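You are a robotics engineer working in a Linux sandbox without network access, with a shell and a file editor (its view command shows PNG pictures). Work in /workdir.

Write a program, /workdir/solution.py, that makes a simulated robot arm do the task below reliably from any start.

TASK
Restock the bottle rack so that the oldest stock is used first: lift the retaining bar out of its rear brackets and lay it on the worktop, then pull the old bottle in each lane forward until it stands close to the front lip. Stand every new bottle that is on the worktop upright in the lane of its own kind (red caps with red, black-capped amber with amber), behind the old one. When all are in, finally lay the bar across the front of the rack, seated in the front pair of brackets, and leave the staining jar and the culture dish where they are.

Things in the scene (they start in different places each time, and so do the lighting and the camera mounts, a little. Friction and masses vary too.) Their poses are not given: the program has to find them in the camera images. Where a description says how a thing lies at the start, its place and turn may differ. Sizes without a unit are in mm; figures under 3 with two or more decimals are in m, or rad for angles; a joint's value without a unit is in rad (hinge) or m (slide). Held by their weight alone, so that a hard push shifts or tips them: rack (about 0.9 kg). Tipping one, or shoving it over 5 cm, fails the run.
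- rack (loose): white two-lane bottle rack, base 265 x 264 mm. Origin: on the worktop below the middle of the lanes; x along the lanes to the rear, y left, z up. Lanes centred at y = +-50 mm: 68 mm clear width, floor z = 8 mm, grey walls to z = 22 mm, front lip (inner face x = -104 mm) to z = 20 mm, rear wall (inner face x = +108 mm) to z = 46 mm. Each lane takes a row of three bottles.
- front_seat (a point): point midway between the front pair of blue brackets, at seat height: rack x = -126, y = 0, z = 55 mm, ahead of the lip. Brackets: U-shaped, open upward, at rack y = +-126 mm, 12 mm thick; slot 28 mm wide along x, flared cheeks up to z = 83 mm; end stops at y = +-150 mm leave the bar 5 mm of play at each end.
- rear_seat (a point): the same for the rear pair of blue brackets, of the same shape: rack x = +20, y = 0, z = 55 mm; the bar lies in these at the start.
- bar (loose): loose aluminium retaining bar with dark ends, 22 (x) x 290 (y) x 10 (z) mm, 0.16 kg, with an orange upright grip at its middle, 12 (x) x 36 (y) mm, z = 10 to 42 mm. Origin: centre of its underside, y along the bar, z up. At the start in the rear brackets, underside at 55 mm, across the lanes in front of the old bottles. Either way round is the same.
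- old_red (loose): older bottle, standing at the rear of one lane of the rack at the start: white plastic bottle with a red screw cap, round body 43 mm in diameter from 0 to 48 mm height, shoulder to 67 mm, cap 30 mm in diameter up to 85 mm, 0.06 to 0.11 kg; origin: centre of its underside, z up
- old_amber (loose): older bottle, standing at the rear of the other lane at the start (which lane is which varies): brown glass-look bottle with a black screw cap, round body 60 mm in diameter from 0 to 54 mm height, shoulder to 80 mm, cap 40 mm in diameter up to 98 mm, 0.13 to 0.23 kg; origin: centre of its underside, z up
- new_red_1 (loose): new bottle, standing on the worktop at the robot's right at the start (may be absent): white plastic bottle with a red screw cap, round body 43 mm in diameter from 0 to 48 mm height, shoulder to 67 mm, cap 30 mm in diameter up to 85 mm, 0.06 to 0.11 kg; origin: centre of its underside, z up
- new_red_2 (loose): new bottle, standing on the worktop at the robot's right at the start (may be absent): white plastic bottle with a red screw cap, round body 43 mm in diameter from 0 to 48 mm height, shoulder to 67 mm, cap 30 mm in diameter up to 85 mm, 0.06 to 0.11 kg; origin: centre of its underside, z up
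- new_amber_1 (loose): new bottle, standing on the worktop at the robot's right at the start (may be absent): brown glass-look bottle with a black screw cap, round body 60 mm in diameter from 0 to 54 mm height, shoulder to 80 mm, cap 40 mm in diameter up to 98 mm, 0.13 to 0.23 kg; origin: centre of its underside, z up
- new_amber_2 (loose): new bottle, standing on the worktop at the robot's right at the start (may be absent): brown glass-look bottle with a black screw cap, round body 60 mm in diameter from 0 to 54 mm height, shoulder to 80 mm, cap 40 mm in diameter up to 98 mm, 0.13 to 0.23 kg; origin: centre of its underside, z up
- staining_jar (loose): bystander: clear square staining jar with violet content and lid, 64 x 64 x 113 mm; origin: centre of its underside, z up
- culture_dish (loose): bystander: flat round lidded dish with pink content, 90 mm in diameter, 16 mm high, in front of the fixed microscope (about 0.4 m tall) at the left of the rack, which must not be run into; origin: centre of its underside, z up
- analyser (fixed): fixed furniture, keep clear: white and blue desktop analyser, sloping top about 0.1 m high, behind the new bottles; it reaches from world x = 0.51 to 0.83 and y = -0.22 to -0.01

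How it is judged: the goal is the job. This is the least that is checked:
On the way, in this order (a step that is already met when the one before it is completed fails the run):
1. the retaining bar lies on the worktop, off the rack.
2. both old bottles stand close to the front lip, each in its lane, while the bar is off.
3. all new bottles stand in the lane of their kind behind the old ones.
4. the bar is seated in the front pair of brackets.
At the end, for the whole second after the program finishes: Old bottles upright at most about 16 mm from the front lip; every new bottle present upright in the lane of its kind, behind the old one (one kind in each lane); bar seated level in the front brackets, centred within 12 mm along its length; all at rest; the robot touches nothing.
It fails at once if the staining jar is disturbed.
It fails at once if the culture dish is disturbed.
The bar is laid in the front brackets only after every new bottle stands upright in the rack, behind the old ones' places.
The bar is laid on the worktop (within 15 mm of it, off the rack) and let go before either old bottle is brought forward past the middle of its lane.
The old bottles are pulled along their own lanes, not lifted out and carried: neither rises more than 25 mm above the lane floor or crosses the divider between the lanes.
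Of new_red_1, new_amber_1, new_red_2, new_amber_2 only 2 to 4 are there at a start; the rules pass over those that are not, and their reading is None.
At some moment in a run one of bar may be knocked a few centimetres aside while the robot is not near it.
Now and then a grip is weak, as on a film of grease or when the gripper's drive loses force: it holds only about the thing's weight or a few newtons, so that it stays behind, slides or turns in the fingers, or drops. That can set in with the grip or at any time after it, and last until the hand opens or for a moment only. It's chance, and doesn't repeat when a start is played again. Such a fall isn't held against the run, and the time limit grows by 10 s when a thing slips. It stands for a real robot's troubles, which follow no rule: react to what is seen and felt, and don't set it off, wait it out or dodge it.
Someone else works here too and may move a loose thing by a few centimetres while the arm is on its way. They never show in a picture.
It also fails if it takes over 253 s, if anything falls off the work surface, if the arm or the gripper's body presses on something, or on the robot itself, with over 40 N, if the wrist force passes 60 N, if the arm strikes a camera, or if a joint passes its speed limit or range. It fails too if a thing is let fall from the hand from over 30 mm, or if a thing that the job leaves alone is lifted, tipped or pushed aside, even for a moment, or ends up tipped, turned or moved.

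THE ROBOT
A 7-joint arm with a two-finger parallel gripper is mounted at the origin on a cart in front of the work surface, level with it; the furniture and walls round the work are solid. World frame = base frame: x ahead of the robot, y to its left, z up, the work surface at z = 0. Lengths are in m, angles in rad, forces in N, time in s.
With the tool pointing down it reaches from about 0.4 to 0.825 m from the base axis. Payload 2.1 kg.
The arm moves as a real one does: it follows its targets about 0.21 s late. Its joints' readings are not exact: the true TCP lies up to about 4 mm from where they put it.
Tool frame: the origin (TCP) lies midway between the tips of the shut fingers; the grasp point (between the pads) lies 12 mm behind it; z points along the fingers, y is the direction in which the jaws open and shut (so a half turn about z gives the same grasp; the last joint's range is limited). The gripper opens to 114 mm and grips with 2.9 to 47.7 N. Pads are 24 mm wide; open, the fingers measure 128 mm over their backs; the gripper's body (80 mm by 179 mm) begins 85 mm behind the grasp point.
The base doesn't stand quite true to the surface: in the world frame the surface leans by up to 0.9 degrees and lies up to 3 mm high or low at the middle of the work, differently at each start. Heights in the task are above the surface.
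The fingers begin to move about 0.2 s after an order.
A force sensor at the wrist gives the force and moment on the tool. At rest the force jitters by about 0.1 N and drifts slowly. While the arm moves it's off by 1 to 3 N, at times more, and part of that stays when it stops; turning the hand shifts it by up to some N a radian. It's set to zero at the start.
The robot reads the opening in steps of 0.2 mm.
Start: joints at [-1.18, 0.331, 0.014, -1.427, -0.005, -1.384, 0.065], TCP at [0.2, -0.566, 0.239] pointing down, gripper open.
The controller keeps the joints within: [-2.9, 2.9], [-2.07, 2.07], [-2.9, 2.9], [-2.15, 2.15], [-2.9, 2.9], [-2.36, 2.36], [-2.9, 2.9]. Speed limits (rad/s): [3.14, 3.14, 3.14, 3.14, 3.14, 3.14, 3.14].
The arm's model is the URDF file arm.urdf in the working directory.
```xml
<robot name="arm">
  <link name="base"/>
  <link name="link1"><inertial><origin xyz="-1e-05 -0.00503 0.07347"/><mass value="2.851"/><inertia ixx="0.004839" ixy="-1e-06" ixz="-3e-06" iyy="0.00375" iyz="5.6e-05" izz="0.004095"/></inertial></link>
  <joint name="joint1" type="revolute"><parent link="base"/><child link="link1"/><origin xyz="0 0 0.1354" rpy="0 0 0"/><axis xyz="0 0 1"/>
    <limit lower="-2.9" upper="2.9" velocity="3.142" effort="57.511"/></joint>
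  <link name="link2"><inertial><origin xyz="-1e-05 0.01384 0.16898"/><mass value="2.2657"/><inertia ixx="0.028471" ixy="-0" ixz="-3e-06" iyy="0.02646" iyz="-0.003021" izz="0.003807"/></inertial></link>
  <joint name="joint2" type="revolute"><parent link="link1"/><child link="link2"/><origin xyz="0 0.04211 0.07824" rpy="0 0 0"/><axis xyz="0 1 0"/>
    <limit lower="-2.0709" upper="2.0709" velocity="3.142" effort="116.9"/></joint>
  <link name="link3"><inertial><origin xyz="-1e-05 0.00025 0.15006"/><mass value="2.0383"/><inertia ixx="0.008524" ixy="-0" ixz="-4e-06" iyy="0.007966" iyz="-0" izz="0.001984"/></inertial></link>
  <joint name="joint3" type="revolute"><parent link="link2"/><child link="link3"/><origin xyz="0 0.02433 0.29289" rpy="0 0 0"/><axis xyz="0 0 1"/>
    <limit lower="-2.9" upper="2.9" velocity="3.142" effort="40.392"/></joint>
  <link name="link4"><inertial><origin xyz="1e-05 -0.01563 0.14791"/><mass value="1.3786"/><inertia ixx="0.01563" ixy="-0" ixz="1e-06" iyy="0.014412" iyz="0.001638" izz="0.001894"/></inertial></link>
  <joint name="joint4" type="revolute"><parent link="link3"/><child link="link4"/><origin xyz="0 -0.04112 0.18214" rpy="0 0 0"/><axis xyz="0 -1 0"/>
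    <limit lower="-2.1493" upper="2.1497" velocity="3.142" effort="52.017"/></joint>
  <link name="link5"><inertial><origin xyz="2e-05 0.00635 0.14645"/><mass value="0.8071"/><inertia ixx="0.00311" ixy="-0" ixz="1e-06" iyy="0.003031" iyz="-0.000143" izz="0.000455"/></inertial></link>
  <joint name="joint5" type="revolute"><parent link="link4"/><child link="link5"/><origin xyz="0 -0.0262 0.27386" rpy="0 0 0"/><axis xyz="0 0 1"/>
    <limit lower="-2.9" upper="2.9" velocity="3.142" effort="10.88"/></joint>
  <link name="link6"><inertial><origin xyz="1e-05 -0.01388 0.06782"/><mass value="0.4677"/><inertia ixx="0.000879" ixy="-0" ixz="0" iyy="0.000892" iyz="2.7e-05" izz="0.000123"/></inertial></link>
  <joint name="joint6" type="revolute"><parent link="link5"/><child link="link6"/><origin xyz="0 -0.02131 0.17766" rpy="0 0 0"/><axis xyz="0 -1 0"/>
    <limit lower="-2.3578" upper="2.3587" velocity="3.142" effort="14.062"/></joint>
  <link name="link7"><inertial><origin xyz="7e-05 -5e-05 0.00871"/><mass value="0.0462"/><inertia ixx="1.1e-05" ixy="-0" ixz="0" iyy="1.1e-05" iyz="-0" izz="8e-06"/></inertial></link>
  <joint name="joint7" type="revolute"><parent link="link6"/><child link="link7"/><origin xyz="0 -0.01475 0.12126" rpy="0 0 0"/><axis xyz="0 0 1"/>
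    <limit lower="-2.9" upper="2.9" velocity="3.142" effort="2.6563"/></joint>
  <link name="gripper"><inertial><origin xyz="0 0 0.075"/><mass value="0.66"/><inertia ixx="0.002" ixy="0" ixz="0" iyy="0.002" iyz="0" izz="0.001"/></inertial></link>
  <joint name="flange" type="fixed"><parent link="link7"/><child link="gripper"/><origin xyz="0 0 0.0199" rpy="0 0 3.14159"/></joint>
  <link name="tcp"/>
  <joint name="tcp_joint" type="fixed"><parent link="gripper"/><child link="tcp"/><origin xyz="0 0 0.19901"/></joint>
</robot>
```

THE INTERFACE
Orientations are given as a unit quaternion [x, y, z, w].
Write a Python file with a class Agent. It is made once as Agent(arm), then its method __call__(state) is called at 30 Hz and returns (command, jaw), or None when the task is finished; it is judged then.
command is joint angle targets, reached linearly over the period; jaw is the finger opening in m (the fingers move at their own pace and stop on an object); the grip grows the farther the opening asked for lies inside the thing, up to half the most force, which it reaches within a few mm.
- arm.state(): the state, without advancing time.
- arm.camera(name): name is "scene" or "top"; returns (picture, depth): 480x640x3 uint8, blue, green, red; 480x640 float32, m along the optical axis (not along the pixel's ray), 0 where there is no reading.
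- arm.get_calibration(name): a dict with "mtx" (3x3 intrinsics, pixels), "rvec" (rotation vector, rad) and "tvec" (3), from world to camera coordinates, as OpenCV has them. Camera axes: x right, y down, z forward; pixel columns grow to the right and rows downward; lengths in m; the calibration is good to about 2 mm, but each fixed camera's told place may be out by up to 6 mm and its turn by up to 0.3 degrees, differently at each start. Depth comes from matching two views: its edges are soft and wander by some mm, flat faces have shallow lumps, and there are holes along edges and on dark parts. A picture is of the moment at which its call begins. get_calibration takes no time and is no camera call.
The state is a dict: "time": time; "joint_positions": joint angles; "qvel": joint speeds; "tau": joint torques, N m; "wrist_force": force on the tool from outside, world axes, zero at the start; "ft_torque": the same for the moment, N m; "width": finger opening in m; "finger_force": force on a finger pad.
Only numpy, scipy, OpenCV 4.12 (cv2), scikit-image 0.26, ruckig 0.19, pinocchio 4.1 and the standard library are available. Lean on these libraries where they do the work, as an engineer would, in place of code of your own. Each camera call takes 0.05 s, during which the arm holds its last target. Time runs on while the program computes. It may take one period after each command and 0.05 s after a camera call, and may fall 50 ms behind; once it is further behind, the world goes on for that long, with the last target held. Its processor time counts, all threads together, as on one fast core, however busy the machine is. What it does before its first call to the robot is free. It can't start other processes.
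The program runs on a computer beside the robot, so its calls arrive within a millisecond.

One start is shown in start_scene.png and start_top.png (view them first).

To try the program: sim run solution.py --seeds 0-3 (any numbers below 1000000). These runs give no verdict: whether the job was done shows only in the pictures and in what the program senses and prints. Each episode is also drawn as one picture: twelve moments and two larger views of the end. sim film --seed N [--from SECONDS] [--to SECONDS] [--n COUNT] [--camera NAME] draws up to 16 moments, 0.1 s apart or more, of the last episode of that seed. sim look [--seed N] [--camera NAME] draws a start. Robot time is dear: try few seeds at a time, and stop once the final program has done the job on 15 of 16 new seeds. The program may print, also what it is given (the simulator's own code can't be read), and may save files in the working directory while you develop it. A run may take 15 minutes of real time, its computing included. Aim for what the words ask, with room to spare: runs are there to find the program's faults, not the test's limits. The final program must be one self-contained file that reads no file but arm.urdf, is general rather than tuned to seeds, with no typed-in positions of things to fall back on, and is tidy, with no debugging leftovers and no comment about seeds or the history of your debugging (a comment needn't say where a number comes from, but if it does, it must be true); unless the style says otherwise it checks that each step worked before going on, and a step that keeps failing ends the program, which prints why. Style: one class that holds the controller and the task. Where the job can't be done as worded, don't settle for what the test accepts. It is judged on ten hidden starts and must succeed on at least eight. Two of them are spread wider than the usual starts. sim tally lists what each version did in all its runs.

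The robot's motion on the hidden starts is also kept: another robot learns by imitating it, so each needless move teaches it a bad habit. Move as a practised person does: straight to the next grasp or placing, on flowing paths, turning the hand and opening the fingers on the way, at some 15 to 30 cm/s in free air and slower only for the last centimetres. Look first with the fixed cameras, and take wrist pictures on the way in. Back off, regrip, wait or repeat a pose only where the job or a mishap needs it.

View /workdir/start_scene.png

View /workdir/start_top.png

```bash
cd /workdir; ls -la; cat arm.urdf | head -80; sim --help; sim run --help; nproc; python3 -V
```

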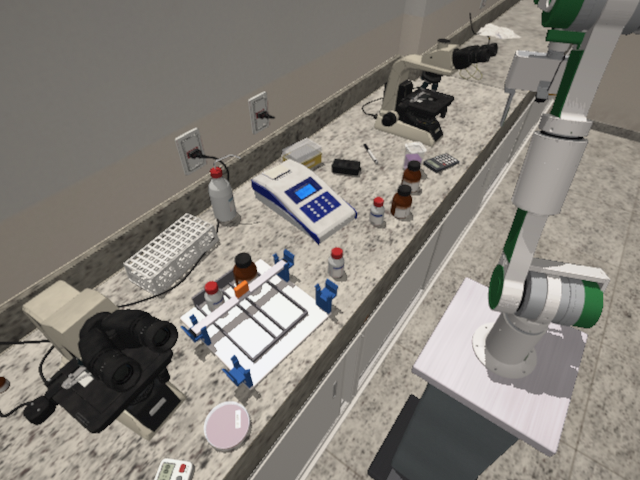

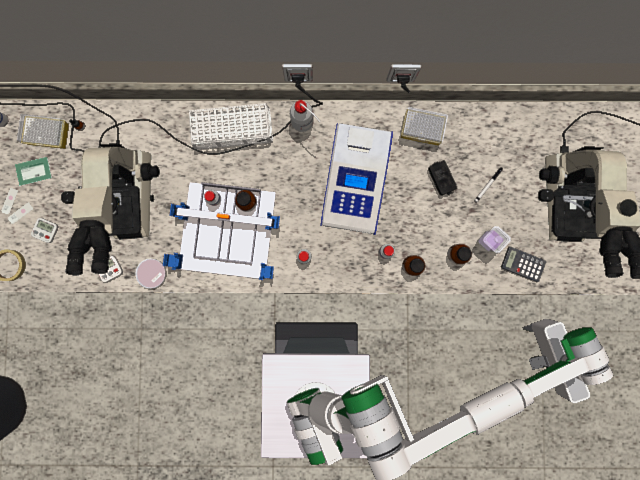

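```text
total 972
drwxr-xr-x  3 agent agent   4096 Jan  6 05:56 .
drwxr-xr-x 23 root  root    4096 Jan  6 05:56 ..
-rw-r--r--  1 agent agent   3466 Jan  1  1970 arm.urdf
drwxr-xr-x  2 agent agent   4096 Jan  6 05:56 pics
-rw-r--r--  1 agent agent 457810 Jan  1  1970 start_scene.png
-rw-r--r--  1 agent agent 519292 Jan  1  1970 start_top.png
<robot name="arm">
  <link name="base"/>
  <link name="link1"><inertial><origin xyz="-1e-05 -0.00503 0.07347"/><mass value="2.851"/><inertia ixx="0.004839" ixy="-1e-06" ixz="-3e-06" iyy="0.00375" iyz="5.6e-05" izz="0.004095"/></inertial></link>
  <joint name="joint1" type="revolute"><parent link="base"/><child link="link1"/><origin xyz="0 0 0.1354" rpy="0 0 0"/><axis xyz="0 0 1"/>
    <limit lower="-2.9" upper="2.9" velocity="3.142" effort="57.511"/></joint>
  <link name="link2"><inertial><origin xyz="-1e-05 0.01384 0.16898"/><mass value="2.2657"/><inertia ixx="0.028471" ixy="-0" ixz="-3e-06" iyy="0.02646" iyz="-0.003021" izz="0.003807"/></inertial></link>
  <joint name="joint2" type="revolute"><parent link="link1"/><child link="link2"/><origin xyz="0 0.04211 0.07824" rpy="0 0 0"/><axis xyz="0 1 0"/>
    <limit lower="-2.0709" upper="2.0709" velocity="3.142" effort="116.9"/></joint>
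  <link name="link3"><inertial><origin xyz="-1e-05 0.00025 0.15006"/><mass value="2.0383"/><inertia ixx="0.008524" ixy="-0" ixz="-4e-06" iyy="0.007966" iyz="-0" izz="0.001984"/></inertial></link>
  <joint name="joint3" type="revolute"><parent link="link2"/><child link="link3"/><origin xyz="0 0.02433 0.29289" rpy="0 0 0"/><axis xyz="0 0 1"/>
    <limit lower="-2.9" upper="2.9" velocity="3.142" effort="40.392"/></joint>
  <link name="link4"><inertial><origin xyz="1e-05 -0.01563 0.14791"/><mass value="1.3786"/><inertia ixx="0.01563" ixy="-0" ixz="1e-06" iyy="0.014412" iyz="0.001638" izz="0.001894"/></inertial></link>
  <joint name="joint4" type="revolute"><parent link="link3"/><child link="link4"/><origin xyz="0 -0.04112 0.18214" rpy="0 0 0"/><axis xyz="0 -1 0"/>
    <limit lower="-2.1493" upper="2.1497" velocity="3.142" effort="52.017"/></joint>
  <link name="link5"><inertial><origin xyz="2e-05 0.00635 0.14645"/><mass value="0.8071"/><inertia ixx="0.00311" ixy="-0" ixz="1e-06" iyy="0.003031" iyz="-0.000143" izz="0.000455"/></inertial></link>
  <joint name="joint5" type="revolute"><parent link="link4"/><child link="link5"/><origin xyz="0 -0.0262 0.27386" rpy="0 0 0"/><axis xyz="0 0 1"/>
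    <limit lower="-2.9" upper="2.9" velocity="3.142" effort="10.88"/></joint>
  <link name="link6"><inertial><origin xyz="1e-05 -0.01388 0.06782"/><mass value="0.4677"/><inertia ixx="0.000879" ixy="-0" ixz="0" iyy="0.000892" iyz="2.7e-05" izz="0.000123"/></inertial></link>
  <joint name="joint6" type="revolute"><parent link="link5"/><child link="link6"/><origin xyz="0 -0.02131 0.17766" rpy="0 0 0"/><axis xyz="0 -1 0"/>
    <limit lower="-2.3578" upper="2.3587" velocity="3.142" effort="14.062"/></joint>
  <link name="link7"><inertial><origin xyz="7e-05 -5e-05 0.00871"/><mass value="0.0462"/><inertia ixx="1.1e-05" ixy="-0" ixz="0" iyy="1.1e-05" iyz="-0" izz="8e-06"/></inertial></link>
  <joint name="joint7" type="revolute"><parent link="link6"/><child link="link7"/><origin xyz="0 -0.01475 0.12126" rpy="0 0 0"/><axis xyz="0 0 1"/>
    <limit lower="-2.9" upper="2.9" velocity="3.142" effort="2.6563"/></joint>
  <link name="gripper"><inertial><origin xyz="0 0 0.075"/><mass value="0.66"/><inertia ixx="0.002" ixy="0" ixz="0" iyy="0.002" iyz="0" izz="0.001"/></inertial></link>
  <joint name="flange" type="fixed"><parent link="link7"/><child link="gripper"/><origin xyz="0 0 0.0199" rpy="0 0 3.14159"/></joint>
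  <link name="tcp"/>
  <joint name="tcp_joint" type="fixed"><parent link="gripper"/><child link="tcp"/><origin xyz="0 0 0.19901"/></joint>
</robot>usage: sim [-h] {run,look,film,tally} ...

positional arguments:
  {run,look,film,tally}

options:
  -h, --help            show this help message and exit
usage: sim run [-h] [--seeds SEEDS] [--film] program

positional arguments:
  program

options:
  -h, --help     show this help message and exit
  --seeds SEEDS
  --film
4
Python 3.13.15
```

```bash
cd /workdir; ls pics; sim look --help; sim film --help; mkdir -p dev data; cat > dev/grab.py <<'E'
import numpy as np, pickle, time, os
class Agent:
    def __init__(s, arm):
        s.arm=arm
    def __call__(s, st):
        d={'st':st}
        for n in ('top','scene'):
            d[n]=[s.arm.camera(n) for _ in range(3)]
            d[n+'_cal']=s.arm.get_calibration(n)
        k=len(os.listdir('/workdir/data'))
        pickle.dump(d,open('/workdir/data/g%03d.pkl'%k,'wb'))
        print(k, st, d['top_cal'], d['scene_cal'])
        return None
E
time sim run dev/grab.py --seeds 0; ls data pics; sim tally
```

```text
usage: sim look [-h] [--seed SEED] [--camera CAMERA]

options:
  -h, --help       show this help message and exit
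  --seed SEED
  --camera CAMERA
usage: sim film [-h] [--seed SEED] [--from START] [--to STOP] [--n N]
                [--camera CAMERA]

options:
  -h, --help       show this help message and exit
  --seed SEED
  --from START
  --to STOP
  --n N
  --camera CAMERA
seed 0: ran (1.6 s)
  peaks (forces smoothed over 0.04 s; joint_speed as a share of its limit): {'wrist_N': 0.25, 'joint_speed': 0.0}
  printed:
    0 {'time': 0.0, 'joint_positions': array([-1.17843850e+00,  3.34721436e-01,  1.73012427e-02, -1.43144982e+00,
            6.84523937e-05, -1.38341594e+00,  6.52287836e-02]), 'qvel': array([-0.00454252,  0.00324703, -0.00319297, -0.0057443 , -0.00470581,
            0.00577808, -0.00152921]), 'tau': array([-8.37467748e-02, -1.89795890e+01, -9.22117119e-01,  1.00768439e+01,
           -4.29752020e-01, -2.59712812e-01,  1.13284388e-02]), 'wrist_force': array([0., 0., 0.]), 'ft_torque': array([-0.00355897, -0.00230207, -0.00535326]), 'finger_force': 0.0, 'width': 0.113471} {'mtx': array([[588.03775116,   0.        , 316.47782844],
           [  0.        , 588.03775116, 222.5592567 ],
           [  0.        ,   0.        ,   1.        ]]), 'rvec': array([ 2.18673656, -2.18139333,  0.06492881]), 'tvec': array([0.01798176, 0.53416175, 1.73966723])} {'mtx': array([[384.72660797,   0.        , 314.87595347],
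           [  0.        , 384.72660797, 240.06147327],
           [  0.        ,   0.        ,   1.        ]]), 'rvec': array([ 0.75894196, -2.59047095,  1.06507053]), 'tvec': array([0.41161974, 0.23769355, 0.86659706])}
1 run
data:
g000.pkl

pics:
version 1, dev/grab.py: 1 runs, on seeds 0; peak wrist force 0 N, highest fall 0 mm, largest shift of a thing to be left alone 0 mm
The program as it stands hasn't run.

real	0m14.585s
user	0m0.041s
sys	0m0.012s
```

```bash
cd /workdir; sed -i 's/print(k, st.*/print(k)/' dev/grab.py; time sim run dev/grab.py --seeds 1-11 | grep -v peaks | tr '\n' ' '; ls data pics
cat > dev/v.py <<'E'
import pickle,cv2,numpy as np,glob
ims=[]
for f in sorted(glob.glob('data/g*.pkl')):
    d=pickle.load(open(f,'rb'))
    ims.append(d['top'][0][0][70:320,40:600])
    for n in('top','scene'):
        c=d[n+'_cal'];R=cv2.Rodrigues(c['rvec'])[0];print(n,(-R.T@c['tvec']).round(3),c['mtx'][0,0].round(1),end=' ')
    print()
cv2.imwrite('pics/all.png',np.vstack([np.hstack(ims[i:i+3]) for i in range(0,12,3)]))
E
python3 dev/v.py
```

View /workdir/pics/all.png

```text
seed 1: ran (1.6 s)   printed:     1 seed 2: ran (1.6 s)   printed:     2 seed 3: ran (1.6 s)   printed:     3 seed 4: ran (1.6 s)   printed:     4 seed 5: ran (1.6 s)   printed:     5 seed 6: ran (1.6 s)   printed:     6 seed 7: ran (1.6 s)   printed:     7 seed 8: ran (1.6 s)   printed:     8 seed 9: ran (1.6 s)   printed:     10 seed 10: ran (1.6 s)   printed:     9 seed 11: ran (1.6 s)   printed:     11 11 run data:
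g000.pkl
g001.pkl
g002.pkl
g003.pkl
g004.pkl
g005.pkl
g006.pkl
g007.pkl
g008.pkl
g009.pkl
g010.pkl
g011.pkl

pics:
top [0.417 0.007 1.771] 588.0 scene [0.085 0.589 0.789] 384.7 
top [0.438 0.012 1.765] 588.0 scene [0.111 0.614 0.789] 384.7 
top [ 0.398 -0.016  1.792] 588.0 scene [0.078 0.587 0.795] 384.7 
top [ 0.391 -0.005  1.784] 588.0 scene [0.078 0.603 0.788] 384.7 
top [0.434 0.014 1.765] 588.0 scene [0.104 0.62  0.811] 384.7 
top [ 0.394 -0.014  1.79 ] 588.0 scene [0.092 0.613 0.79 ] 384.7 
top [ 0.42  -0.014  1.795] 588.0 scene [0.112 0.621 0.815] 384.7 
top [ 0.405 -0.002  1.762] 588.0 scene [0.066 0.592 0.784] 384.7 
top [0.401 0.018 1.783] 588.0 scene [0.074 0.616 0.803] 384.7 
top [ 0.424 -0.005  1.797] 588.0 scene [0.08  0.612 0.79 ] 384.7 
top [0.409 0.014 1.788] 588.0 scene [0.09  0.632 0.782] 384.7 
top [0.384 0.016 1.759] 588.0 scene [0.068 0.623 0.794] 384.7 

real	0m44.811s
user	0m0.036s
sys	0m0.016s
```

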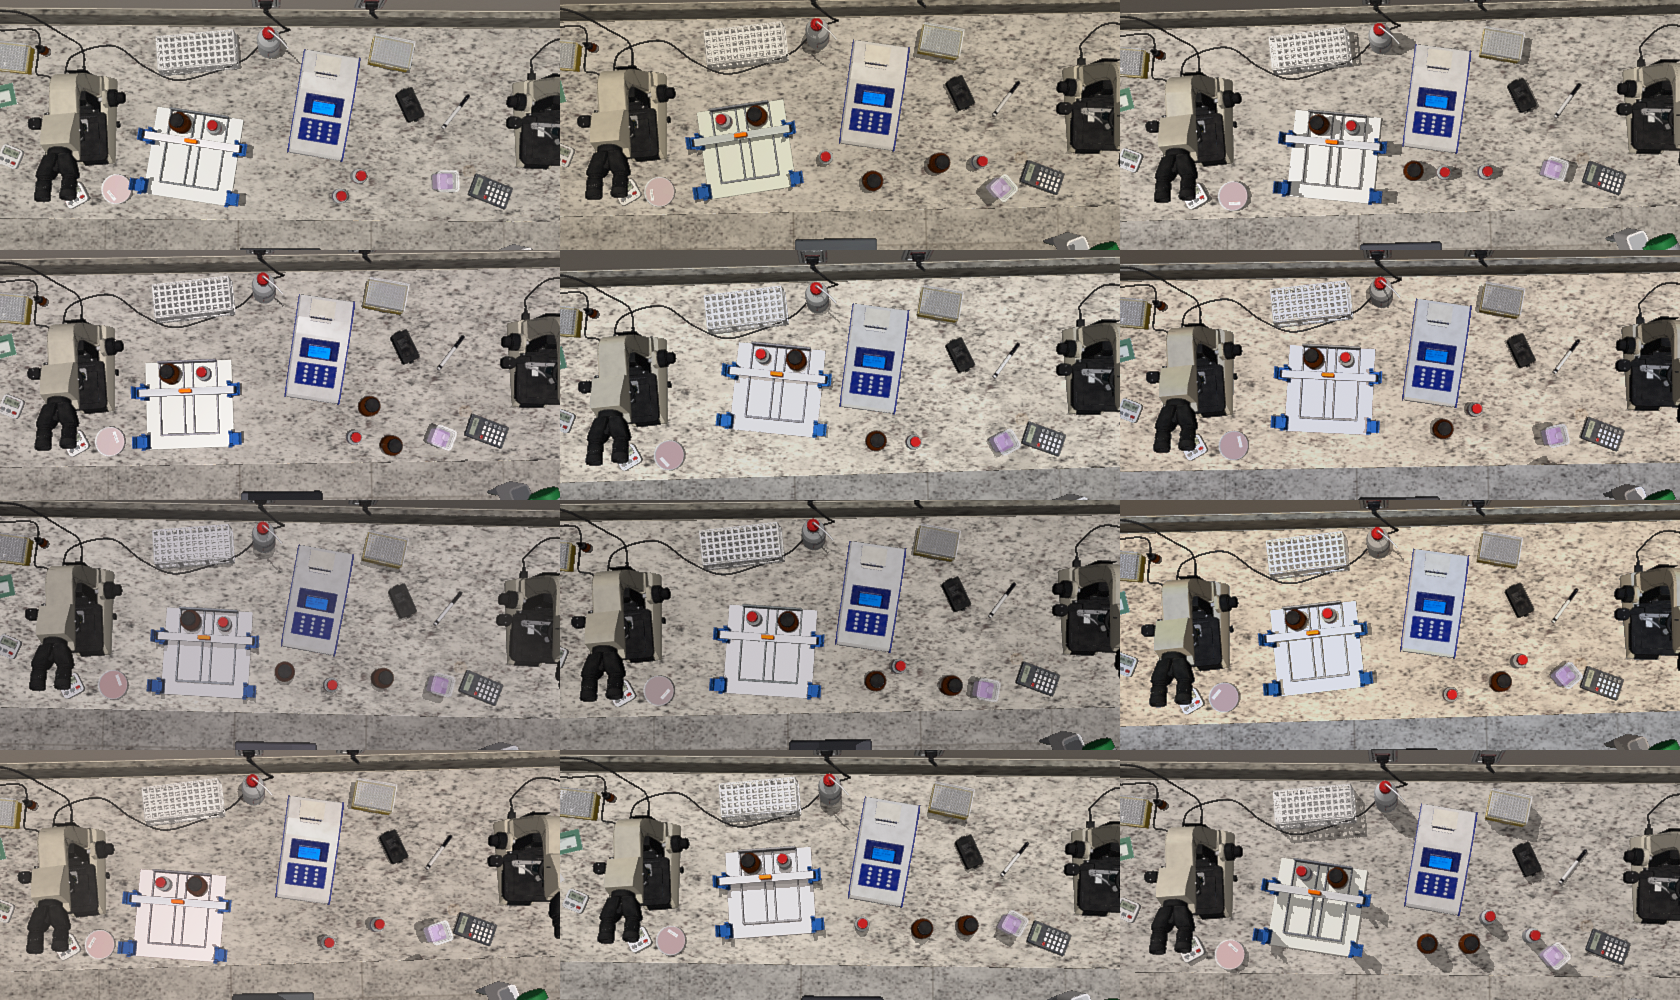

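```bash
cd /workdir; cat > dev/u.py <<'E'
import pickle,cv2,numpy as np,glob
def load(i): return pickle.load(open('/workdir/data/g%03d.pkl'%i,'rb'))
def cloud(dep,c):
    R=cv2.Rodrigues(c['rvec'])[0];K=c['mtx']
    v,u=np.mgrid[:480,:640]
    P=np.stack([(u-K[0,2])/K[0,0]*dep,(v-K[1,2])/K[1,1]*dep,dep],-1)
    return (P-c['tvec'])@R
E
cat > dev/v.py <<'E'
from u import *
d=load(10)
out=[]
for n,(a,b,c_,e) in(('top',(150,310,130,530)),('scene',(130,450,130,530))):
    im,dep=d[n][0];P=cloud(dep,d[n+'_cal'])
    z=np.clip((P[...,2]+.02)/.14*255,0,255).astype(np.uint8);z=cv2.applyColorMap(z,cv2.COLORMAP_TURBO);z[dep==0]=0
    s=4
    cv2.imwrite(f'pics/{n}.png',cv2.resize(np.vstack([im[a:b,c_:e],z[a:b,c_:e]]),None,fx=4 if n=='top' else 3,fy=4 if n=='top' else 3,interpolation=cv2.INTER_NEAREST))
    D=np.array([x[1] for x in d[n]]);ok=(D>0).all(0);print(n,np.median(D.std(0)[ok]), np.abs(d[n][0][0].astype(int)-d[n][1][0]).mean())
for i in range(12):
    d=load(i)
    for n in('top','scene'):
        im,dep=d[n][0];P=cloud(dep,d[n+'_cal'])[dep>0]
        P=P[(P[:,0]>.37)&(P[:,0]<.85)&(abs(P[:,1])<.7)]
        m=abs(P[:,2])<.025
        for t in(.012,.008,.005,.005):
            A=np.c_[P[:,0]-.55,P[:,1],np.ones(len(P))];k=np.linalg.lstsq(A[m],P[m,2],rcond=None)[0];r=P[:,2]-A@k;m=abs(r)<t
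        print(i,n,np.degrees(k[:2]).round(2),(k[2]*1e3).round(1),(r[m].std()*1e3).round(2),end=' | ')
    print()
E
python3 dev/v.py
```

View /workdir/pics/top.png

View /workdir/pics/scene.png

```text
top 0.0045677084 0.6809939236111111
scene 0.0019002897 0.5222222222222223
0 top [-0.48  0.6 ] 7.0 2.78 | 0 scene [-0.47  0.78] 2.5 2.45 | 
1 top [-1.2   0.25] 0.9 2.79 | 1 scene [-0.88  0.19] -7.0 2.39 | 
2 top [-0.06  0.85] 2.3 2.79 | 2 scene [0.14 0.85] -4.7 2.38 | 
3 top [0.22 0.2 ] 13.2 2.78 | 3 scene [0.7  0.14] -0.4 2.45 | 
4 top [-0.33 -0.05] 11.7 2.78 | 4 scene [-0.58 -0.19] 2.5 2.28 | 
5 top [-0.36  0.97] -1.2 2.8 | 5 scene [-0.01  0.63] -0.1 2.29 | 
6 top [-1.35  0.15] -0.8 2.79 | 6 scene [-0.68  0.18] -0.5 2.36 | 
7 top [0.07 0.83] 9.3 2.76 | 7 scene [0.1  0.77] 0.0 2.37 | 
8 top [-0.77  0.11] -0.6 2.78 | 8 scene [-0.01 -0.19] -2.2 2.36 | 
9 top [-1.06  0.72] 4.2 2.79 | 9 scene [-0.98  0.56] 2.3 2.51 | 
10 top [-0.7  -0.08] -7.3 2.8 | 10 scene [-0.53 -0.05] -3.7 2.37 | 
11 top [-0.24 -0.15] -4.9 2.8 | 11 scene [-0.03 -0.37] -4.6 2.39 |
```

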